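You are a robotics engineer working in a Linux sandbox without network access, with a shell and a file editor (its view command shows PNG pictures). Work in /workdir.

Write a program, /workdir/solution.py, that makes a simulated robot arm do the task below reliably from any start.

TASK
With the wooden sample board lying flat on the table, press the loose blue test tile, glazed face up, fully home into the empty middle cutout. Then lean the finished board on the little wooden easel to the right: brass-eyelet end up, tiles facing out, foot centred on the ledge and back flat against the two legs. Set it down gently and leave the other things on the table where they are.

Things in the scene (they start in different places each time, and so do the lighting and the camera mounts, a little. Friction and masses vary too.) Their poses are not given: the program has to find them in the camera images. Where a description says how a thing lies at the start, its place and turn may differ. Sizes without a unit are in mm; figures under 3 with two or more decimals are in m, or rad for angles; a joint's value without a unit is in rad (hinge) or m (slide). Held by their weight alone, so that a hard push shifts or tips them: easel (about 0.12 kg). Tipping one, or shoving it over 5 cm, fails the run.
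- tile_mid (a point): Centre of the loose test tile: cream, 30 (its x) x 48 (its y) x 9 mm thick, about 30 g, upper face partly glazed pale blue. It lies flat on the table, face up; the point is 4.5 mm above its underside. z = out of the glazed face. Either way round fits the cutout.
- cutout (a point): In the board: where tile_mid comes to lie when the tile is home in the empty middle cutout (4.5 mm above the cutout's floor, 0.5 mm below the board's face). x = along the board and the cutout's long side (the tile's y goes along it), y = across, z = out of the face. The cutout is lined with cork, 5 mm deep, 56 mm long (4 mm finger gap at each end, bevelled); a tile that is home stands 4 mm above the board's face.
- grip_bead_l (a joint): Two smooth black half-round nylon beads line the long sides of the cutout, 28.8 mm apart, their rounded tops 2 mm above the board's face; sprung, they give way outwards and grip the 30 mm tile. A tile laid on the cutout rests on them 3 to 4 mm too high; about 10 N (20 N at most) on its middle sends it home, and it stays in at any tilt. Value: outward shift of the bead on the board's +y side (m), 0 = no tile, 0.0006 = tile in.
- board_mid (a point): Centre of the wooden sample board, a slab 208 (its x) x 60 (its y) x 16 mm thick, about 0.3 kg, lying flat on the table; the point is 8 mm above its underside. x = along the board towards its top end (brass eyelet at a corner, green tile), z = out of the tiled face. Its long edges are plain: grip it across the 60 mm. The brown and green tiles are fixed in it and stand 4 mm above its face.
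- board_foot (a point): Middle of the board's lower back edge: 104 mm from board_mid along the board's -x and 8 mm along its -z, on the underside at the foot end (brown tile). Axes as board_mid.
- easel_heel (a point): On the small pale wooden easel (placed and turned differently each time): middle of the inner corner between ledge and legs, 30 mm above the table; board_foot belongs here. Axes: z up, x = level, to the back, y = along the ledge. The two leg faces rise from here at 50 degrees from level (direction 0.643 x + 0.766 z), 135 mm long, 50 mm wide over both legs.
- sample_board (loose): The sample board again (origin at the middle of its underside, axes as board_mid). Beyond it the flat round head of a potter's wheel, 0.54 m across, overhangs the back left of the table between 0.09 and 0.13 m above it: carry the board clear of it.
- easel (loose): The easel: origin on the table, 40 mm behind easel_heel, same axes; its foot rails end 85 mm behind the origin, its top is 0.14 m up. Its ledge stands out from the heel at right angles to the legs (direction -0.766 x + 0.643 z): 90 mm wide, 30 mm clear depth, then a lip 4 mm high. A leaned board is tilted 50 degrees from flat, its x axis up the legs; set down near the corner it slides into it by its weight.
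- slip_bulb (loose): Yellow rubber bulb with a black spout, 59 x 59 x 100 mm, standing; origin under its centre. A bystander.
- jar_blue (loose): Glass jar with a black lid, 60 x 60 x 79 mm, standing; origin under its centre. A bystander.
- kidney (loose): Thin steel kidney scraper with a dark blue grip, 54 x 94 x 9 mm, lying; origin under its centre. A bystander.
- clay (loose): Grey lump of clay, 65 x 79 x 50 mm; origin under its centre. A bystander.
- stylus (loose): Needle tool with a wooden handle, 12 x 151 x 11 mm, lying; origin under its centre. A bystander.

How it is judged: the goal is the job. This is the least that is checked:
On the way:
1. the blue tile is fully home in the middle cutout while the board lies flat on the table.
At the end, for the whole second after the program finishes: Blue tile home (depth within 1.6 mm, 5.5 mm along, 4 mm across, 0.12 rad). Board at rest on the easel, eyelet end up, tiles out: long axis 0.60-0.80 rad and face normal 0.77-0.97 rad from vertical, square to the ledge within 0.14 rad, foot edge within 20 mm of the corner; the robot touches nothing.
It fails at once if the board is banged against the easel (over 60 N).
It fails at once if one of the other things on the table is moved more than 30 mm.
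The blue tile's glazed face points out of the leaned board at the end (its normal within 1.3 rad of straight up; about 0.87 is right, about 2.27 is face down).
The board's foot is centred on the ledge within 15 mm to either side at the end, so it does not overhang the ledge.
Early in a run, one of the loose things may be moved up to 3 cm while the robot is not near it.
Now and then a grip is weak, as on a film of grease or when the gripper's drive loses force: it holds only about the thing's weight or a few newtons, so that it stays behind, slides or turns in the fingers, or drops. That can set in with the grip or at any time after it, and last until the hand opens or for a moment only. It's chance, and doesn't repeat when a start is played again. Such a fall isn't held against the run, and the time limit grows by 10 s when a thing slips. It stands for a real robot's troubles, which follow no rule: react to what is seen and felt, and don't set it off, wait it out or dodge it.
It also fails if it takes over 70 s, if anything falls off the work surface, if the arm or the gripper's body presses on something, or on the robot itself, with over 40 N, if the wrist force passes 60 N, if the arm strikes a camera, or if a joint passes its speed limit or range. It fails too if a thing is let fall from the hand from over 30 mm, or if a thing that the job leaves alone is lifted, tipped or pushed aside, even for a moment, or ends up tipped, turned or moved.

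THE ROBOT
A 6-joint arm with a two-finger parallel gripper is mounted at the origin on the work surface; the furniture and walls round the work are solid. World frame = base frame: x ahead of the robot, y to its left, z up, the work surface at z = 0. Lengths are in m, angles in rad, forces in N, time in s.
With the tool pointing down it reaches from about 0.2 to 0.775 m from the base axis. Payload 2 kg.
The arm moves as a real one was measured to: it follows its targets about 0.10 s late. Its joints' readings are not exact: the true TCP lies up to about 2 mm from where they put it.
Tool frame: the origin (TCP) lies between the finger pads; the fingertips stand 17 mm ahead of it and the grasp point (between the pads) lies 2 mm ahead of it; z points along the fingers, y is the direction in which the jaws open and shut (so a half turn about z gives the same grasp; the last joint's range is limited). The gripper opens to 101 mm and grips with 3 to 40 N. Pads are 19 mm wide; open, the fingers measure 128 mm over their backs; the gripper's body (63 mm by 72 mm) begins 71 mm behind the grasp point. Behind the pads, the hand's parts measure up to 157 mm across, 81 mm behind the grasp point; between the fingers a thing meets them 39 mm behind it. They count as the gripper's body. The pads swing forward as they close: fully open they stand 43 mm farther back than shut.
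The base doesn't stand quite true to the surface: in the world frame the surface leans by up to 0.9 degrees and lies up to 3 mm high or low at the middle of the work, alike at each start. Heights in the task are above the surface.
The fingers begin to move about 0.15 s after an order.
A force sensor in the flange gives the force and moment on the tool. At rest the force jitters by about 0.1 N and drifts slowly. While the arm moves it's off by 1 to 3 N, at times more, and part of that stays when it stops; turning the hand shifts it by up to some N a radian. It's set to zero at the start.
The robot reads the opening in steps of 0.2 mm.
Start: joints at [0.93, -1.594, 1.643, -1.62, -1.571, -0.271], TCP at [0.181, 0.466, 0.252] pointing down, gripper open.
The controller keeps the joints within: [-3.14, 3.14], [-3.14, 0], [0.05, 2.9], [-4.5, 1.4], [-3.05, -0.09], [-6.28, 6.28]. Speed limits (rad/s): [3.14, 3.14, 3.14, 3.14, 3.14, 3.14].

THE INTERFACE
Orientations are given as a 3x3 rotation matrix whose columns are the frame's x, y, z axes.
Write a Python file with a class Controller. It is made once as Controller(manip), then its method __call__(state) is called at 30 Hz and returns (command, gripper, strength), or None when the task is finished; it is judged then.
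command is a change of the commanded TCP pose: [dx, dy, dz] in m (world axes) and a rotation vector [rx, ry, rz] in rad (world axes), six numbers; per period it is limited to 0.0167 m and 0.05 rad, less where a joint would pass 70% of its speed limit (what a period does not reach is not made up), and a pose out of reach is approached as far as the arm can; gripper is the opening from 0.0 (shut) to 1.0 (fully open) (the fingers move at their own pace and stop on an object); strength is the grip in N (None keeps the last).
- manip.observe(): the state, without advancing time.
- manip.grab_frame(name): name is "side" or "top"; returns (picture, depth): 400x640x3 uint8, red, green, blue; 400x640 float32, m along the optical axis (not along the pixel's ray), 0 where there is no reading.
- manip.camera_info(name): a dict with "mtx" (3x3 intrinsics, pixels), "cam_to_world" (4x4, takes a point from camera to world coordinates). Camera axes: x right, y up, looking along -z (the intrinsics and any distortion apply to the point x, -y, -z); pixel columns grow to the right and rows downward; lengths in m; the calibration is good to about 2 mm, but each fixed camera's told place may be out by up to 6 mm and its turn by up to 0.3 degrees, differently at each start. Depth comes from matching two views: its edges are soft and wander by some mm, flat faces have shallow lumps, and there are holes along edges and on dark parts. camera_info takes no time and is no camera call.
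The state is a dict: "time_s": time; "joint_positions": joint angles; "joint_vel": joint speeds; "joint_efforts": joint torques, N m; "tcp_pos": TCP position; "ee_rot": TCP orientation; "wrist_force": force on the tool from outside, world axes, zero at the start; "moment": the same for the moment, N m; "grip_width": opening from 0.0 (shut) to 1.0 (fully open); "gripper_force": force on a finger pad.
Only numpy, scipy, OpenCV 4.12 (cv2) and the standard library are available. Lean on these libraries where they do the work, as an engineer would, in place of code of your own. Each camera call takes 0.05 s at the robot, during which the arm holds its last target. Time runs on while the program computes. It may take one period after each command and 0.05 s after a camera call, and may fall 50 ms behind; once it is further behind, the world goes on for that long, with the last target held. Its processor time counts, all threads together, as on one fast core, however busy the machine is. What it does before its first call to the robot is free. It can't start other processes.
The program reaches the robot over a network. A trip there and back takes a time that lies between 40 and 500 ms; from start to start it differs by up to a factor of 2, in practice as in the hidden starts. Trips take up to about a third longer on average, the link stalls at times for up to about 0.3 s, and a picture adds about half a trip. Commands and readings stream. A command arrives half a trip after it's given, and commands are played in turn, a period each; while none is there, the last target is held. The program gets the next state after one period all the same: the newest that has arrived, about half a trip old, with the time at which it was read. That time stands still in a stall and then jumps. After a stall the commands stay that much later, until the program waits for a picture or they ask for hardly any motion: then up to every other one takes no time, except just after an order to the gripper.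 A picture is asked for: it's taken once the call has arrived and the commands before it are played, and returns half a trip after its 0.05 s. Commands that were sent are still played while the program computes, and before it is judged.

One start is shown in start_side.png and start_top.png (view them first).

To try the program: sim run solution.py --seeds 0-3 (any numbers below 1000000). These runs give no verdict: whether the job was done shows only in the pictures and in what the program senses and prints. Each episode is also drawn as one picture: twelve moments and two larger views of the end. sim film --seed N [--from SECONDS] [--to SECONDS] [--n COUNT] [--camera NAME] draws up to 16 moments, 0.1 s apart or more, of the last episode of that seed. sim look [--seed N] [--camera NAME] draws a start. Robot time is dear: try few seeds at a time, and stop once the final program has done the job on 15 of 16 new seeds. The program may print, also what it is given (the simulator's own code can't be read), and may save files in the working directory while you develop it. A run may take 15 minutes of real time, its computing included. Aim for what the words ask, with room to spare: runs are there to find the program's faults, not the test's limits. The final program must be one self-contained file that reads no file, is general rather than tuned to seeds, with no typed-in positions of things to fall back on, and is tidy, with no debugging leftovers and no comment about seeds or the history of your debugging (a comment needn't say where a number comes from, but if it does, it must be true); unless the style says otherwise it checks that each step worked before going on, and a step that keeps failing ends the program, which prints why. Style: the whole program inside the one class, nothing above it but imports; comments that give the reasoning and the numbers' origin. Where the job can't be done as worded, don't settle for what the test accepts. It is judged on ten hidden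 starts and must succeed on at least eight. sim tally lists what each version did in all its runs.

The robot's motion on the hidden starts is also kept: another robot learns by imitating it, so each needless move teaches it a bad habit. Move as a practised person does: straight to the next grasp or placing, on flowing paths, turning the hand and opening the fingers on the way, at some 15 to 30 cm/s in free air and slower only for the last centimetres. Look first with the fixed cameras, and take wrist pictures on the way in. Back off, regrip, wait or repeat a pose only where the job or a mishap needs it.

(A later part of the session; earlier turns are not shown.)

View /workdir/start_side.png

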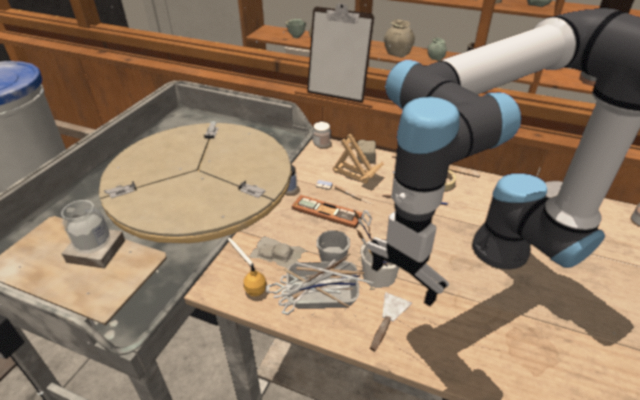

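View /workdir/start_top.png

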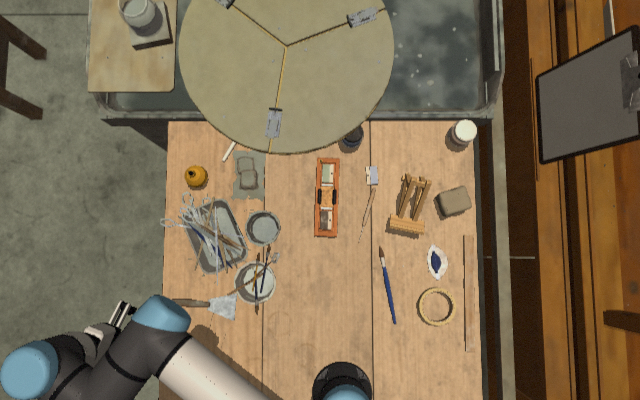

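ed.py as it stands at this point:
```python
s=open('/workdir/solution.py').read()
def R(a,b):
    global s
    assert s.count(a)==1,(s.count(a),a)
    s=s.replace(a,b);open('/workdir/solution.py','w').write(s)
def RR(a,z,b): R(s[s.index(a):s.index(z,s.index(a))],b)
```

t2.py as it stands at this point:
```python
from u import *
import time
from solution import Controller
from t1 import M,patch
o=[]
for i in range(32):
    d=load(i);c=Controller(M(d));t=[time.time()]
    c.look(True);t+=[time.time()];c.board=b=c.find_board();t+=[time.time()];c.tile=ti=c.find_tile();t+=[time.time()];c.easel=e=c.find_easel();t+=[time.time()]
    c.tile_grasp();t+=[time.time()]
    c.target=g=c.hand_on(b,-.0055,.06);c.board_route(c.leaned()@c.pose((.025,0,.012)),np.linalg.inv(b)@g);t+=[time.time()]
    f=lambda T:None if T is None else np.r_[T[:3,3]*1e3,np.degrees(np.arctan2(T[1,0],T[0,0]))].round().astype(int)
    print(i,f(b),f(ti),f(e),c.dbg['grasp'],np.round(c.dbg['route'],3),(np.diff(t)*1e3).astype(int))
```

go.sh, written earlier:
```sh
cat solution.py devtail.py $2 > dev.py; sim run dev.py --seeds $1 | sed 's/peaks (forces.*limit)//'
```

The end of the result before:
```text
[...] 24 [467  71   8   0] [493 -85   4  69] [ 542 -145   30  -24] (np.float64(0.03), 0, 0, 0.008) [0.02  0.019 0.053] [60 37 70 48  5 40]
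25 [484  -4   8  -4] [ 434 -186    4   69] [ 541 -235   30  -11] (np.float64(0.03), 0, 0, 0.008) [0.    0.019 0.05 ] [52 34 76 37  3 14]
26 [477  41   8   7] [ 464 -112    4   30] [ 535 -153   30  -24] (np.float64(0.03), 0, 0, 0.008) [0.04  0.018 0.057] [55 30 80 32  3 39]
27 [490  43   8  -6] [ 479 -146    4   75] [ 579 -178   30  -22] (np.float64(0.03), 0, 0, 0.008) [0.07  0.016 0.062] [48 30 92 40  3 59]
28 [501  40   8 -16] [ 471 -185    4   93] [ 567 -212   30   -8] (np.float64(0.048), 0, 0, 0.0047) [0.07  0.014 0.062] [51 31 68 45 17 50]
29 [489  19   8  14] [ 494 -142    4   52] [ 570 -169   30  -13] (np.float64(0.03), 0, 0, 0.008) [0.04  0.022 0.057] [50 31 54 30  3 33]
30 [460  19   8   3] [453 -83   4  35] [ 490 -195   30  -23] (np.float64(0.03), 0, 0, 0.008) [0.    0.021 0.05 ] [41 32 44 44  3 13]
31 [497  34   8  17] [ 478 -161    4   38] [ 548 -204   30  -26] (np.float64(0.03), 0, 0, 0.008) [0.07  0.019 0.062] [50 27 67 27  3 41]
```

```bash
cd /workdir; python3 - <<'E'
from ed import R,RR
R("""        mask = (mask & self.in_reach).astype(np.float32)
""","""        mask = cv2.morphologyEx(np.float32(mask & self.in_reach), cv2.MORPH_OPEN, np.ones((4, 4)))
""")
RR("            # 5 mm is above","\n        # Colours","""            # 5 mm is below the needle tool's handle; what noise reaches that high is only specks.
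            raised = (scene[..., 2] > 0.005) & (scene[..., 0] > 0.15) & (scene[..., 0] < 0.85)
            _, labels, stats, _ = cv2.connectedComponentsWithStats(np.uint8(raised), connectivity=4)
            self.obstacles = scene[raised & (stats[:, cv2.CC_STAT_AREA] > 15)[labels]]
""")
R("size / 2 + [0.005, 0.005, 0.012]","size / 2 + [0.007, 0.007, 0.012]")
RR("            away = wide *","            via[1] +=","""            # The top end lies close to the wheel's rim, so it is drawn back as it rises.
            away = wide * ready[:3, 2]
            via = [self.apply(self.board, (-0.008, 0, 0.035)), self.apply(self.board, (-0.035, 0, 0.085)) + away,
                   goal[:3, 3] + 0.04 * ready[:3, 2] + away]
""")
E
python3 t2.py; sh go.sh 0
```

```text
0 [484  36   8 -17] [ 457 -127    4    9] [ 555 -151   30  -14] (np.float64(0.03), 0, 0, 0.008) [0.    0.022 0.041] [39 31 48 40  4 16]
1 [486  38   8  15] [ 464 -161    4    2] [ 568 -148   30  -19] (np.float64(0.03), 0, 0, 0.008) [0.    0.019 0.04 ] [39 36 62 48  4 21]
2 [476  39   8 -14] [ 524 -144    4  147] [ 573 -176   30  -26] (np.float64(0.048), 0, 0, 0.0071) [0.    0.029 0.04 ] [44 36 57 49 21 20]
3 [490  94   8   3] [ 400 -148    4   75] [ 555 -192   30  -22] (np.float64(0.03), 0, 0, 0.008) [0.04  0.02  0.047] [37 33 46 60  4 59]
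4 [494  49   8 -15] [ 435 -192    4  149] [ 563 -213   30  -23] (np.float64(0.048), 0, 0, 0.008) [0.04  0.02  0.048] [28 29 58 41 16 53]
5 [490  69   8  -8] [410 -90   4  97] [ 471 -182   30  -25] (np.float64(0.03), 0, 0, 0.008) [0.04  0.019 0.047] [46 37 74 35  3 35]
6 [478  65   8  -4] [ 449 -158    4  163] [ 549 -157   30  -19] (np.float64(0.03), 0, 0, 0.008) [0.   0.02 0.04] [38 25 45 31  3 15]
7 [484  61   8  -9] [ 411 -150    4  179] [ 492 -187   30  -10] (np.float64(0.048), 0, 0, 0.008) [0.02  0.02  0.044] [34 31 62 54  7 31]
8 [488   4   8  10] [ 402 -199    4  138] [ 574 -220   30  -19] (np.float64(0.03), 0, 0, 0.008) [0.    0.024 0.04 ] [ 39  32 101  46   2  16]
9 [498  86   8   9] [ 446 -131    4  167] [ 501 -161   30  -11] (np.float64(0.048), 0, 0, 0.008) [0.02  0.02  0.044] [37 34 87 46 14 23]
10 [474 105   8  11] [ 448 -145    4   82] [ 510 -166   30  -17] (np.float64(0.03), 0, 0, 0.008) [0.    0.023 0.04 ] [37 38 36 36  3 16]
11 [494  32   8 -16] [ 467 -154    4   22] [ 568 -176   30  -24] (np.float64(0.03), 0, 0, 0.008) [0.04  0.02  0.048] [49 28 46 46  5 49]
12 [488  23   8  -5] [ 429 -101    4  141] [ 500 -147   30  -18] (np.float64(0.048), 0, 0, 0.008) [0.02  0.025 0.044] [60 36 91 51 17 23]
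13 [491  75   8  -8] [587 -78   4 120] [ 531 -168   30  -25] (np.float64(0.03), 0, 0, 0.008) [0.07  0.021 0.053] [47 38 56 42  4 57]
14 [492  44   8  13] [534 -68   4 168] [ 452 -193   30  -11] (np.float64(0.03), 0, 0, 0.008) [0.02  0.028 0.044] [57 34 48 40  3 19]
15 [484  30   8  10] [ 454 -173    4    0] [ 566 -202   30  -10] (np.float64(0.03), 0, 0, 0.008) [0.    0.022 0.04 ] [58 40 58 33  3 20]
16 [465  52   8 -10] [ 406 -139    4   86] [ 484 -192   30  -12] (np.float64(0.03), 0, 0, 0.008) [0.02  0.034 0.044] [59 35 72 33  3 17]
17 [498  19   8  -5] [ 407 -135    4   98] [ 535 -204   30  -14] (np.float64(0.03), 0, 0, 0.008) [0.02  0.019 0.044] [51 26 77 38  4 27]
18 [493  27   8 -14] [ 480 -122    4   11] [ 558 -158   30  -15] (np.float64(0.048), 0, 0, 0.008) [0.    0.02  0.041] [56 29 49 37  7 13]
19 [510  23   8 -15] [530 -94   4  76] [ 462 -148   30  -16] (np.float64(0.048), 0, 0, 0.008) [0.02  0.02  0.044] [57 36 66 48 27 12]
20 [499  45   8 -11] [ 445 -188    4   94] [ 560 -216   30   -8] (np.float64(0.03), 0, 0, 0.008) [0.07  0.023 0.053] [61 38 38 43  3 63]
21 [497  33   8 -14] [ 654 -136    4   82] [ 494 -175   30  -23] (np.float64(0.03), 0, 0, 0.008) [0.02  0.022 0.044] [57 36 57 40  4 22]
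22 [486  82   8   5] [ 431 -109    4    2] [ 509 -163   30  -12] (np.float64(0.048), 0, 0, 0.008) [0.02  0.019 0.044] [51 32 81 39  8 28]
23 [503  30   8 -14] [ 416 -107    4   55] [ 475 -169   30  -22] (np.float64(0.03), 0, 0, 0.008) [0.07  0.021 0.053] [63 28 39 35  3 31]
24 [467  71   8   0] [493 -85   4  69] [ 542 -145   30  -24] (np.float64(0.03), 0, 0, 0.008) [0.    0.027 0.04 ] [45 31 45 36  4 18]
25 [484  -4   8  -4] [ 434 -186    4   69] [ 541 -235   30  -11] (np.float64(0.03), 0, 0, 0.008) [0.    0.021 0.04 ] [56 30 46 35  3 15]
26 [477  41   8   7] [ 464 -112    4   30] [ 535 -153   30  -24] (np.float64(0.03), 0, 0, 0.008) [0.    0.024 0.04 ] [52 35 53 33  3 16]
27 [490  43   8  -6] [ 479 -146    4   76] [ 579 -178   30  -22] (np.float64(0.03), 0, 0, 0.008) [0.    0.019 0.04 ] [52 29 68 40  3 16]
28 [501  40   8 -16] [ 471 -185    4   93] [ 567 -212   30   -8] (np.float64(0.048), 0, 0, 0.0048) [0.07  0.02  0.053] [59 33 54 36 13 52]
29 [489  19   8  14] [ 494 -142    4   53] [ 570 -169   30  -13] (np.float64(0.03), 0, 0, 0.008) [0.    0.021 0.04 ] [54 34 63 39  3 19]
30 [460  19   8   3] [453 -83   4  35] [ 490 -195   30  -23] (np.float64(0.03), 0, 0, 0.008) [0.    0.023 0.04 ] [60 30 33 36  3 13]
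31 [497  34   8  17] [ 478 -161    4   38] [ 548 -204   30  -26] (np.float64(0.03), 0, 0, 0.008) [0.   0.02 0.04] [56 31 69 36  3 15]
seed 0: ran (20.62 s, 0.21 s of it while the program computed)
  : {'wrist_N': 43.47, 'joint_speed': 0.43}
  printed:
    id 375815
    0.0 B[483.9  35.5   8.  -16.8] T[ 457.2 -126.8    4.5    8.6] board=0.99 sight=1.0 tile=0.87 grasp=0.03 0 0 0.008
    2.9 B[477.8  36.6   8.  -16.9] T[ 451.  -125.7    4.5    9. ] board=0.99 sight=1.0 tile=0.87 grasp=0.03 0 0 0.008
    4.5 s: the fingers missed the tile
    4.3 grasp=0.03 0 0 0.008
    5.6 B[478.3  37.    8.  -16.8] T[ 457.6 -114.2    4.5    9.5] board=0.99 sight=1.0 tile=0.88 grasp=0.03 0 0 0.008
    7.4 B[478.2  37.    8.  -16.9] board=0.99 sight=1.0
    9.4 T[478.2  37.1   4.5   9.5]
    12.2 press=16.8523 -0.0003
    13.8 E[ 549.6 -149.5   30.   -13.9] easel=0.82 route=0 0.0216 0.0405
    16.0 board=0.45 sight=0.4399999976158142 inhand=[-0.1 -0.6 -1.8 -4.5 -3.5  0.5] [ 8.1 -1.9  0.  -0.  -0.   0.5]
    18.1 set=[-0.    0.99  3.44] [-1.9   0.05 -1.47]
    Done: the tile is home and the board leans on the easel.
    19.1 board=0.56 sight=0.6299999952316284 final=[ 0.   0.1 -0.5 -3.  -0.3  0. ] [ 7.3 -1.7 -0.  -0.   0.   0.6]
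seed 0 drawn, picture: /workdir/pics/film_38_0.png
1 run
```

View /workdir/pics/film_38_0.png

```bash
cd /workdir; cat > lg.py <<'E'
import sys,pickle,numpy as np
L=pickle.load(open(f'data/log{sys.argv[1]}.pkl','rb'))
a,b,k=float(sys.argv[2]),float(sys.argv[3]),int(sys.argv[4])
f=lambda v,s='%7.1f':''.join(s%x for x in v)
for st,T,w,tcp in L[::k]:
    if a<=st['time_s']<=b: print('%5.2f'%st['time_s'],f(T[:3,3]*1e3),'|',f(tcp[:3,3]*1e3),'|',f([w*1e3,st['grip_width']*101,st['gripper_force']],'%5.1f'),'|',f(st['wrist_force'],'%6.1f'),f(st['moment'],'%6.2f'))
E
python3 lg.py 375815 3.6 20 3
```

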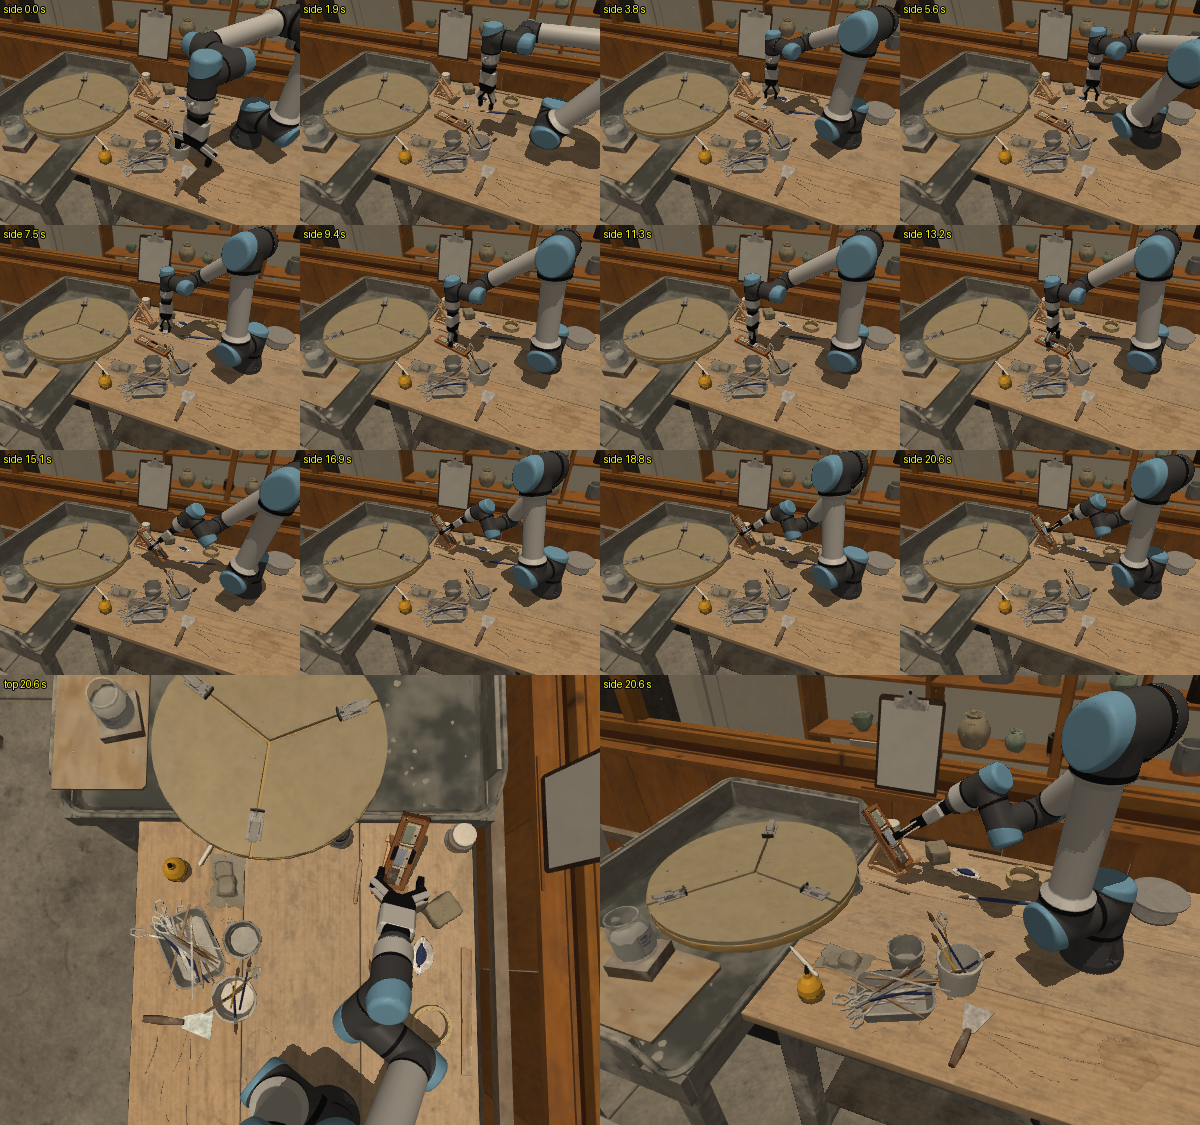

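```text
 3.61   424.3 -109.7   84.4 |   385.8  -86.7  103.3 |  42.0 42.0  0.0 |   -5.2   0.2  -2.5   0.01  0.16  0.01
 3.71   444.8 -121.9   71.4 |   407.3  -99.6   93.3 |  42.0 42.0  0.0 |   -4.7  -1.1  -0.1   0.01  0.13  0.00
 3.81   451.0 -125.7   49.9 |   428.6 -112.3   82.1 |  42.0 42.0  0.0 |   -4.1  -0.7  -0.8  -0.00  0.11 -0.00
 3.91   451.0 -125.7   34.4 |   446.4 -123.0   66.7 |  42.0 42.0  0.0 |   -1.9  -1.0  -0.1  -0.18 -0.20  0.00
 4.01   451.0 -125.7   24.9 |   450.4 -125.4   46.7 |  42.0 42.0  0.0 |   -4.2   0.4  -1.4  -0.01  0.09  0.01
 4.11   451.0 -125.7   19.5 |   450.8 -125.5   32.6 |  42.0 42.0  0.0 |   -4.1  -0.6  -0.2   0.01  0.14  0.00
 4.21   451.0 -125.7   17.7 |   450.8 -125.5   23.8 |  42.0 42.0  0.0 |   -3.8  -0.0  -0.7   0.03  0.12 -0.00
 4.31   451.0 -125.7   17.6 |   451.4 -125.8   19.8 |  18.0 42.0 14.6 |  -10.2   3.6  27.6   1.20  1.27  0.10
 4.54   451.0 -125.7   20.5 |   452.9 -126.3   19.7 |  42.0 40.6 23.3 |   -6.7   9.3  45.2   2.85 -0.51  0.23
 4.64   451.0 -125.7   36.6 |   454.1 -126.4   20.9 |  42.0 35.5 16.5 |    3.0   3.6  32.0   1.14 -2.99  0.05
 4.74   451.0 -125.6   62.6 |   451.1 -125.6   25.7 |  42.0 36.9  0.0 |   -5.1  -0.8  -3.1   0.05  0.24  0.01
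 4.84   430.3 -119.9   77.8 |   450.8 -125.5   43.3 |  42.0 42.0  0.0 |   -4.9  -0.6  -1.4   0.00  0.16  0.00
 4.94   406.1 -113.1   87.8 |   445.3 -124.3   65.5 |  42.0 42.0  0.0 |   -2.6  -0.5   1.1  -0.07 -0.15  0.00
 5.04   381.4 -106.3   96.6 |   425.1 -118.6   79.7 |  42.0 42.0  0.0 |   -3.9  -1.0  -0.5   0.01  0.06  0.00
 5.14   356.6  -99.3  104.7 |   401.0 -111.9   89.8 |  42.0 42.0  0.0 |   -6.1  -1.5  -3.1  -0.01  0.12  0.01
 5.24   331.8  -92.4  112.5 |   376.3 -105.0   98.6 |  42.0 42.0  0.0 |   -4.0  -1.1  -0.8   0.02  0.12  0.00
 5.34   312.6  -87.1  118.2 |   351.4  -98.1  106.7 |  42.0 42.0  0.0 |   -4.6  -0.1   0.4   0.02  0.15 -0.00
 5.44   306.7  -85.4  120.0 |   327.7  -91.5  114.0 |  42.0 42.0  0.0 |   -5.7  -0.2   0.5   0.04  0.29  0.01
 5.54   306.5  -85.4  120.0 |   312.3  -87.1  118.6 |  42.0 42.0  0.0 |   -5.9   0.3  -0.0   0.08  0.35  0.00
 5.83   307.5  -85.6  119.7 |   306.6  -85.4  120.1 |  42.0 42.0  0.0 |   -4.3  -0.2  -0.8   0.01  0.13  0.01
 5.93   317.9  -87.6  116.8 |   306.6  -85.4  120.0 |  42.0 42.0  0.0 |   -4.2   0.0  -0.7   0.01  0.16  0.01
 6.03   340.8  -91.9  110.1 |   309.8  -86.0  119.2 |  42.0 42.0  0.0 |   -5.8   0.5  -0.0   0.07  0.35  0.00
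 6.13   366.4  -96.8  102.4 |   323.6  -88.8  115.5 |  42.0 42.0  0.0 |   -7.1  -0.6  -0.1   0.03  0.35  0.01
 6.23   391.9 -101.7   94.3 |   346.4  -93.3  109.0 |  42.0 42.0  0.0 |   -6.2  -0.6  -0.1   0.02  0.19  0.00
 6.33   417.1 -106.5   85.4 |   371.6  -98.0  101.2 |  42.0 42.0  0.0 |   -5.4  -0.9   0.4   0.02  0.13  0.00
 6.43   441.8 -111.2   75.1 |   397.0 -102.8   92.8 |  42.0 42.0  0.0 |   -5.2  -0.3  -1.1   0.02  0.13  0.00
 6.53   457.6 -114.2   57.1 |   422.1 -107.6   83.7 |  42.0 42.0  0.0 |   -6.2  -1.2   0.0   0.01  0.15  0.00
 6.63   457.6 -114.2   38.8 |   446.1 -112.3   72.1 |  42.0 42.0  0.0 |   -3.0  -0.4   0.9  -0.04 -0.19  0.00
 6.73   457.6 -114.2   27.6 |   456.3 -114.1   53.0 |  42.0 42.0  0.0 |   -4.2  -1.3  -0.6  -0.02  0.01  0.01
 6.83   457.6 -114.2   20.9 |   457.2 -114.1   36.6 |  42.0 42.0  0.0 |   -4.3  -0.6  -1.2   0.00  0.12 -0.00
 6.93   457.6 -114.2   18.0 |   457.4 -114.1   26.3 |  42.0 42.0  0.0 |   -4.7  -0.0  -0.3   0.02  0.16  0.00
 7.03   457.6 -114.2   17.6 |   457.4 -114.2   20.4 |  42.0 42.0  0.0 |   -4.3  -1.2  -1.1   0.01  0.13  0.01
 7.27   457.6 -114.2   17.6 |   457.5 -114.2   17.5 |  18.0 42.0  0.0 |   -4.8   0.6  -0.2   0.05  0.14 -0.01
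 7.37   457.6 -114.2   17.6 |   457.6 -114.2   17.6 |  18.0 31.7  0.0 |   -4.1   0.6  -0.2   0.06  0.05  0.00
 7.47   457.6 -114.2   18.6 |   457.7 -114.2   17.7 |  18.0 29.4 10.9 |   -4.5  -0.2   1.9   0.04  0.20 -0.00
 7.57   457.6 -114.2   24.6 |   457.6 -114.2   17.8 |  18.0 29.4 10.9 |   -4.4   0.1  -0.9   0.03  0.15 -0.01
 7.67   457.6 -114.2   40.5 |   457.4 -114.1   19.8 |  18.0 29.4 10.9 |   -4.6   0.5  -2.2   0.03  0.14  0.00
 7.77   457.6 -114.2   60.6 |   457.2 -114.0   27.9 |  18.0 29.4 10.9 |   -4.7   0.5  -2.4   0.03  0.12  0.01
 7.87   458.0 -110.7   68.3 |   457.4 -114.1   45.6 |  18.0 29.4 10.9 |   -4.7   0.3  -0.1   0.02  0.15 -0.01
 7.97   459.4 -100.8   72.5 |   458.0 -113.9   61.6 |  18.0 29.4 10.9 |   -5.4  -1.3   0.4  -0.13  0.18 -0.00
 8.07   461.2  -87.5   75.1 |   458.6 -108.4   69.0 |  18.0 29.4 10.9 |   -7.4  -1.0  -0.5  -0.12  0.24 -0.00
 8.17   463.4  -71.8   76.6 |   459.9  -98.0   73.0 |  18.0 29.4 10.9 |   -8.7  -2.3  -0.2  -0.11  0.25  0.00
 8.27   465.8  -54.0   77.4 |   461.7  -84.2   75.3 |  18.0 29.4 10.9 |   -7.9  -2.5  -0.8  -0.10  0.27 -0.01
 8.37   468.4  -34.4   77.5 |   464.0  -68.1   76.7 |  18.0 29.4 10.9 |   -8.9  -4.7  -1.0  -0.13  0.26 -0.01
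 8.47   471.1  -15.1   77.2 |   466.5  -49.9   77.4 |  18.0 29.4 10.9 |   -9.5  -4.4  -1.0  -0.15  0.27 -0.01
 8.57   473.6    3.3   76.3 |   469.1  -30.5   77.5 |  18.0 29.4 10.9 |   -8.3  -5.2  -1.6  -0.13  0.29 -0.01
 8.67   475.9   20.5   74.4 |   471.7  -11.4   77.1 |  18.0 29.4 10.9 |   -9.8  -5.5  -2.0  -0.11  0.32 -0.03
 8.77   478.0   35.4   69.4 |   474.1    6.7   75.9 |  18.0 29.4 10.9 |   -8.7  -5.9  -0.7  -0.15  0.34 -0.03
 8.87   478.2   37.0   54.1 |   476.5   23.6   73.4 |  18.0 29.4 10.9 |  -10.9  -6.0  -1.6  -0.13  0.33 -0.05
 8.97   478.2   37.0   44.2 |   478.2   34.7   65.1 |  18.0 29.4 10.9 |  -10.3  -7.2   1.0  -0.03  0.28 -0.03
 9.07   478.2   37.0   38.1 |   478.1   36.9   52.2 |  18.0 29.4 10.9 |  -10.8  -8.2  -0.3  -0.23  0.35 -0.04
 9.17   478.2   37.0   34.7 |   478.0   37.0   43.1 |  18.0 29.4 10.9 |  -10.0  -7.2  -0.8  -0.22  0.33 -0.04
 9.27   478.2   37.0   33.1 |   478.0   37.0   37.5 |  18.0 29.4 10.9 |   -9.9  -6.8   0.2  -0.21  0.35 -0.05
 9.37   478.2   37.0   32.8 |   478.1   37.0   34.4 |  18.0 29.4 11.3 |   -9.3  -4.9   2.6   0.33  0.29 -0.04
 9.45   478.2   37.0   32.8 |   478.2   37.1   33.3 |  36.0 29.4 11.0 |  -10.4  -6.4   0.2   0.02  0.27 -0.04
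 9.57   478.2   37.0   32.8 |   478.2   37.1   32.8 |  36.0 29.4 11.0 |   -9.9  -6.7  -0.0   0.01  0.26 -0.04
 9.67   478.2   37.0   32.8 |   478.2   37.1   32.8 |  36.0 29.4 11.0 |  -10.3  -6.9  -0.1   0.03  0.29 -0.05
 9.77   478.2   37.0   32.9 |   478.2   37.0   32.8 |  36.0 35.1  0.0 |  -10.4  -7.6  -0.1  -0.24  0.34 -0.05
 9.87   478.2   37.0   36.2 |   478.2   37.0   32.8 |  36.0 36.0  0.0 |  -10.1  -7.8  -0.5  -0.23  0.33 -0.04
 9.97   478.2   37.0   42.3 |   478.2   37.0   32.8 |  36.0 36.0  0.0 |  -10.5  -8.0  -0.6  -0.26  0.34 -0.05
10.07   478.2   37.0   44.0 |   478.0   37.0   34.5 |  36.0 36.0  0.0 |   -9.9  -6.9  -1.1  -0.22  0.32 -0.05
10.17   478.2   37.0   44.0 |   478.1   37.0   39.6 |   0.0 36.0  0.0 |  -10.2  -6.6  -0.9  -0.22  0.31 -0.05
10.27   478.2   37.0   44.0 |   478.3   37.0   43.3 |   0.0 36.0  0.0 |  -10.3  -7.7  -0.5  -0.24  0.33 -0.05
10.37   478.2   37.0   44.0 |   478.3   37.0   44.0 |   0.0 36.0  0.0 |  -10.4  -7.5  -0.1  -0.23  0.35 -0.06
10.47   478.2   37.0   44.0 |   478.2   37.0   44.0 |   0.0 25.7  0.0 |   -9.9  -6.9  -0.4  -0.21  0.33 -0.06
10.57   478.2   37.0   44.0 |   478.2   37.0   44.0 |   0.0 12.9  0.0 |  -10.3  -7.2  -0.5  -0.22  0.34 -0.05
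10.67   478.2   37.0   43.6 |   478.2   37.0   44.0 |   0.0  0.7  0.0 |  -10.0  -7.0  -0.3  -0.22  0.33 -0.04
10.77   478.2   37.0   42.8 |   478.2   37.0   44.0 |   0.0 -0.0  0.0 |  -10.2  -6.9  -0.2  -0.22  0.33 -0.05
10.87   478.2   37.0   42.7 |   478.2   37.0   43.9 |   0.0 -0.0  0.0 |  -10.4  -7.0  -0.1  -0.21  0.34 -0.05
10.97   478.2   37.0   41.9 |   478.2   37.0   43.1 |   0.0 -0.0  0.0 |   -9.9  -6.8  -1.0  -0.20  0.32 -0.05
11.07   478.2   37.0   41.3 |   478.2   37.0   42.5 |   0.0 -0.0  0.0 |  -10.1  -7.0  -0.9  -0.21  0.34 -0.04
11.17   478.2   37.0   40.5 |   478.2   37.0   41.8 |   0.0 -0.0  0.0 |  -11.0  -7.3  -1.1  -0.22  0.34 -0.05
11.27   478.2   37.0   39.9 |   478.2   37.0   41.1 |   0.0 -0.0  0.0 |  -11.2  -7.3  -0.7  -0.22  0.37 -0.05
11.37   478.2   37.0   39.3 |   478.2   37.0   40.5 |   0.0  0.0  0.4 |  -11.4  -7.4   0.1  -0.27  0.40 -0.06
11.47   478.2   37.0   38.8 |   478.2   36.9   39.9 |   0.0  0.0  1.5 |  -11.7  -7.4   2.0  -0.33  0.65 -0.07
11.57   478.2   37.0   38.3 |   478.3   37.0   39.4 |   0.0  0.0  2.0 |  -11.3  -6.5   3.4  -0.18  0.63 -0.06
11.67   478.2   37.0   37.9 |   478.4   36.9   38.9 |   0.0  0.0  1.7 |  -10.9  -7.2   3.3  -0.23  0.48 -0.07
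11.77   478.2   37.0   37.4 |   478.4   37.0   38.4 |   0.0  0.0  1.4 |  -10.3  -7.4   2.6  -0.26  0.36 -0.06
11.87   478.2   37.0   36.8 |   478.4   36.9   37.9 |   0.0  0.0  1.1 |  -10.1  -7.4   1.5  -0.28  0.29 -0.06
11.97   478.2   37.0   36.3 |   478.3   36.9   37.4 |   0.0  0.0  0.9 |   -9.3  -7.1   1.1  -0.28  0.26 -0.05
12.07   478.2   37.0   35.7 |   478.3   36.9   36.8 |   0.0  0.0  1.4 |   -9.4  -7.9   2.0  -0.32  0.29 -0.04
12.17   478.2   37.0   36.1 |   478.5   36.9   36.7 |   0.0  0.0  7.9 |  -14.4  -6.6  14.9  -0.01  1.80 -0.08
12.27   478.2   37.0   37.6 |   478.7   36.9   36.7 |  74.0  0.0  6.5 |  -13.6  -6.9  12.4  -0.06  1.43 -0.07
12.37   478.2   37.0   37.6 |   478.3   37.0   37.2 |  74.0 -0.0  0.0 |  -10.4  -6.7   0.2  -0.20  0.36 -0.05
12.47   478.2   37.0   37.6 |   478.2   37.0   37.6 |  74.0  6.0  0.0 |  -10.4  -6.8  -0.2  -0.21  0.34 -0.05
12.57   478.2   37.0   37.6 |   478.2   37.0   37.6 |  74.0 18.8  0.0 |  -10.1  -6.8  -0.3  -0.22  0.34 -0.05
12.67   478.2   37.0   37.6 |   478.2   37.0   37.6 |  74.0 31.6  0.0 |  -10.3  -7.1  -0.2  -0.21  0.33 -0.05
12.76   478.2   37.0   37.6 |   478.2   37.0   37.6 |  74.0 43.3  0.0 |  -10.1  -7.0   0.0  -0.21  0.33 -0.05
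12.87   478.2   37.0   37.6 |   478.2   37.0   37.6 |  74.0 56.9  0.0 |  -10.2  -7.0   0.0  -0.21  0.35 -0.06
12.96   478.2   37.0   35.8 |   478.2   37.0   37.6 |  74.0 68.6  0.0 |  -10.0  -6.9   0.1  -0.22  0.35 -0.05
13.07   478.2   37.0   27.4 |   478.2   37.0   37.4 |  74.0 74.0  0.0 |   -9.5  -6.6   0.5  -0.21  0.32 -0.05
13.17   478.2   37.0   17.8 |   478.3   37.0   33.8 |  74.0 74.0  0.0 |  -11.3  -7.0   1.2  -0.22  0.36 -0.08
13.27   478.2   37.0   11.6 |   478.3   37.0   25.2 |  74.0 74.0  0.0 |  -10.8  -7.2  -0.4  -0.25  0.34 -0.04
13.37   478.2   37.0    9.0 |   478.1   37.0   16.6 |  74.0 74.0  0.0 |  -10.1  -6.9  -0.6  -0.22  0.34 -0.05
13.47   478.2   37.0    8.6 |   478.1   37.0   11.2 |  74.0 74.0  0.0 |  -11.1  -7.0  -0.3  -0.22  0.37 -0.05
13.71   478.2   37.0    8.6 |   478.2   37.0    8.6 |  48.0 74.0  0.0 |   -9.9  -7.8  -0.2  -0.24  0.32 -0.05
13.81   478.2   37.0    8.6 |   478.2   37.0    8.6 |  48.0 62.6  0.0 |  -10.0  -7.6  -0.6  -0.24  0.31 -0.05
13.91   478.0   37.0    9.3 |   478.4   37.0    8.8 |  48.0 59.6 22.7 |  -10.9  -6.2   4.8   0.02  0.55 -0.07
14.01   477.1   37.2   13.8 |   478.3   37.0    8.9 |  48.0 59.4 23.6 |   -9.5  -6.8  -0.1  -0.14  0.10 -0.04
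14.11   475.0   37.0   25.3 |   477.5   37.2   10.1 |  48.0 59.4 24.6 |  -10.3  -6.9  -3.4  -0.22  0.33 -0.06
14.20   472.5   34.0   45.1 |   476.3   37.3   15.3 |  48.0 59.4 24.7 |  -10.5  -6.9  -4.9  -0.18  0.31 -0.06
14.31   471.6   29.0   61.3 |   474.0   36.4   29.5 |  48.0 59.4 24.7 |   -9.7  -6.0  -4.3  -0.12  0.29 -0.06
14.41   471.6   23.5   73.8 |   472.9   32.6   48.3 |  48.0 59.4 24.7 |   -8.2  -7.5  -3.3  -0.17  0.33 -0.06
14.51   473.1   16.7   84.6 |   472.1   27.8   63.5 |  48.0 59.4 24.7 |   -9.9  -7.4  -2.8  -0.12  0.68 -0.10
14.61   477.0    7.3   94.3 |   472.1   22.1   75.6 |  48.0 59.4 24.7 |   -9.7  -7.4  -4.3   0.02  0.97 -0.11
14.71   482.9   -4.0  103.1 |   474.2   14.8   86.1 |  48.0 59.4 24.7 |  -10.9  -7.1  -5.5   0.11  1.30 -0.16
14.81   490.5  -17.1  111.4 |   478.5    5.1   95.5 |  48.0 59.4 24.7 |   -9.6  -6.2  -4.8   0.17  1.50 -0.18
14.91   499.6  -31.8  119.3 |   484.8   -6.6  104.2 |  48.0 59.4 24.7 |  -10.4  -8.6  -8.6   0.23  1.72 -0.22
15.01   509.9  -47.9  126.7 |   492.6  -20.0  112.3 |  48.0 59.4 24.7 |   -9.3  -8.1  -8.2   0.30  1.88 -0.22
15.11   521.4  -65.0  133.7 |   501.8  -34.9  120.1 |  48.0 59.4 24.7 |   -9.1  -7.4  -7.5   0.32  2.04 -0.27
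15.21   533.7  -83.0  140.3 |   512.3  -51.1  127.4 |  48.0 59.4 24.8 |   -8.7  -8.4  -8.5   0.35  2.15 -0.28
15.31   546.8 -101.3  146.3 |   523.8  -68.5  134.3 |  48.0 59.4 24.8 |   -8.6  -8.1 -10.0   0.39  2.24 -0.29
15.41   561.0 -119.7  151.0 |   536.2  -86.5  140.8 |  48.0 59.4 24.8 |   -7.7  -8.9  -8.5   0.41  2.30 -0.31
15.51   576.5 -137.5  153.7 |   549.5 -104.9  146.4 |  48.0 59.4 24.8 |   -7.2  -8.5  -9.6   0.43  2.34 -0.30
15.61   593.4 -153.6  152.7 |   564.1 -123.2  150.9 |  48.0 59.4 24.8 |   -5.9  -8.1  -8.3   0.41  2.25 -0.30
15.71   606.6 -162.5  147.8 |   579.9 -140.7  153.2 |  48.0 59.4 24.8 |   -5.8  -8.7  -7.4   0.34  2.20 -0.34
15.81   613.1 -165.1  143.4 |   596.0 -155.2  151.3 |  48.0 59.4 24.8 |   -6.5  -9.8  -8.2   0.25  2.14 -0.45
15.91   614.7 -165.6  142.1 |   607.5 -162.7  146.3 |  48.0 59.4 24.8 |   -6.1  -8.2 -10.1   0.34  2.22 -0.39
16.01   614.8 -165.6  142.0 |   612.8 -165.0  142.6 |  48.0 59.4 24.8 |   -6.9  -8.4  -8.7   0.39  2.28 -0.31
16.24   614.6 -165.6  141.2 |   614.6 -165.5  141.5 |  48.0 59.4 24.8 |   -7.3  -8.3  -9.0   0.41  2.29 -0.29
16.34   613.6 -165.3  136.9 |   614.5 -165.5  141.4 |  48.0 59.4 24.8 |   -7.3  -8.6  -8.6   0.40  2.25 -0.32
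16.40   611.9 -164.9  129.9 |   614.4 -165.5  140.8 |  48.0 59.4 24.8 |   -7.8  -8.8  -8.9   0.39  2.24 -0.32
16.54   610.3 -164.5  124.7 |   613.2 -165.2  135.5 |  48.0 59.4 24.8 |   -6.8  -7.9  -9.8   0.46  2.43 -0.29
16.64   609.1 -164.2  121.5 |   612.2 -164.9  131.2 |  48.0 59.4 24.8 |   -7.2  -7.7  -8.8   0.41  2.26 -0.29
16.74   608.4 -164.0  119.7 |   610.5 -164.5  125.7 |  48.0 59.4 24.8 |   -6.9  -7.9  -9.3   0.43  2.33 -0.30
16.84   608.1 -164.0  119.1 |   609.2 -164.2  121.9 |  48.0 59.4 24.8 |   -6.1  -8.3  -8.7   0.41  2.29 -0.30
16.94   608.1 -164.0  119.1 |   608.4 -164.0  119.8 |  48.0 59.4 24.8 |   -6.8  -9.3  -9.8   0.39  2.32 -0.33
17.04   608.1 -164.0  118.2 |   608.0 -163.9  118.7 |  48.0 59.4 24.8 |   -7.0  -8.9  -8.3   0.39  2.29 -0.31
17.14   608.1 -164.0  117.8 |   607.9 -163.9  118.4 |  48.0 59.4 24.8 |   -6.6  -8.1  -8.2   0.38  2.25 -0.30
17.24   608.1 -164.0  117.1 |   607.9 -163.9  117.7 |  48.0 59.4 24.8 |   -6.9  -8.7  -9.0   0.40  2.29 -0.31
17.34   608.1 -164.0  116.6 |   607.9 -163.9  117.2 |  48.0 59.4 24.8 |   -6.7  -9.0  -9.3   0.39  2.28 -0.32
17.44   608.1 -164.0  115.9 |   607.9 -163.8  116.6 |  48.0 59.4 24.8 |   -7.1  -9.7  -9.4   0.39  2.30 -0.32
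17.54   608.1 -164.0  115.4 |   607.9 -163.9  116.0 |  48.0 59.4 24.8 |   -7.1  -9.5  -9.7   0.38  2.30 -0.34
17.64   608.1 -164.0  114.7 |   607.9 -163.9  115.4 |  48.0 59.4 24.8 |   -7.2  -9.2 -10.4   0.40  2.32 -0.33
17.74   608.1 -164.0  114.2 |   607.9 -163.8  114.9 |  48.0 59.4 24.8 |   -8.1  -8.4  -9.5   0.42  2.32 -0.32
17.84   608.1 -164.0  113.6 |   607.9 -163.9  114.2 |  48.0 59.4 24.8 |   -7.4  -7.7  -9.2   0.42  2.30 -0.31
17.94   608.1 -164.0  113.0 |   607.9 -163.8  113.6 |  48.0 59.4 24.8 |   -6.8  -8.3  -9.1   0.41  2.27 -0.30
18.04   608.1 -164.0  112.5 |   607.9 -163.8  113.1 |  48.0 59.4 24.8 |   -6.4  -8.2  -8.1   0.40  2.19 -0.29
18.14   608.1 -164.0  112.3 |   608.0 -163.9  112.8 |  74.0 59.4 25.0 |   -7.0  -8.1  -6.0   0.31  1.74 -0.26
18.24   608.1 -164.0  112.3 |   608.1 -163.9  112.7 |  74.0 59.4 25.2 |   -8.5  -8.2  -4.1   0.31  1.29 -0.26
18.34   608.1 -164.0  112.3 |   608.2 -163.9  112.6 |  74.0 59.4 25.2 |   -8.0  -8.5  -3.6   0.30  1.19 -0.26
18.44   608.1 -164.0  112.3 |   608.1 -163.9  112.4 |  74.0 67.7  0.0 |   -6.7  -8.6  -5.8   0.22  1.59 -0.29
18.54   607.6 -163.8  112.7 |   608.1 -163.9  112.3 |  74.0 74.0  0.0 |   -6.3  -8.7  -5.7   0.20  1.56 -0.30
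18.64   604.5 -163.1  115.4 |   608.0 -163.9  112.3 |  74.0 74.0  0.0 |   -6.7  -8.7  -5.6   0.22  1.57 -0.29
18.74   596.5 -161.1  122.3 |   607.2 -163.7  112.9 |  74.0 74.0  0.0 |   -7.0  -8.8  -6.3   0.24  1.60 -0.30
18.84   582.1 -157.5  134.8 |   603.6 -162.8  115.9 |  74.0 74.0  0.0 |   -6.4  -8.4  -7.2   0.23  1.57 -0.29
18.94   564.7 -153.2  149.8 |   595.2 -160.8  123.1 |  74.0 74.0  0.0 |   -5.5  -8.4  -7.5   0.25  1.59 -0.30
19.04   556.7 -151.3  156.7 |   580.6 -157.3  135.8 |  74.0 74.0  0.0 |   -6.8  -9.7  -6.8   0.22  1.59 -0.30
19.14   556.0 -151.1  157.3 |   556.7 -151.3  157.4 |  74.0 74.0  0.0 |   -8.5  -9.0  -5.5   0.23  1.61 -0.31
```

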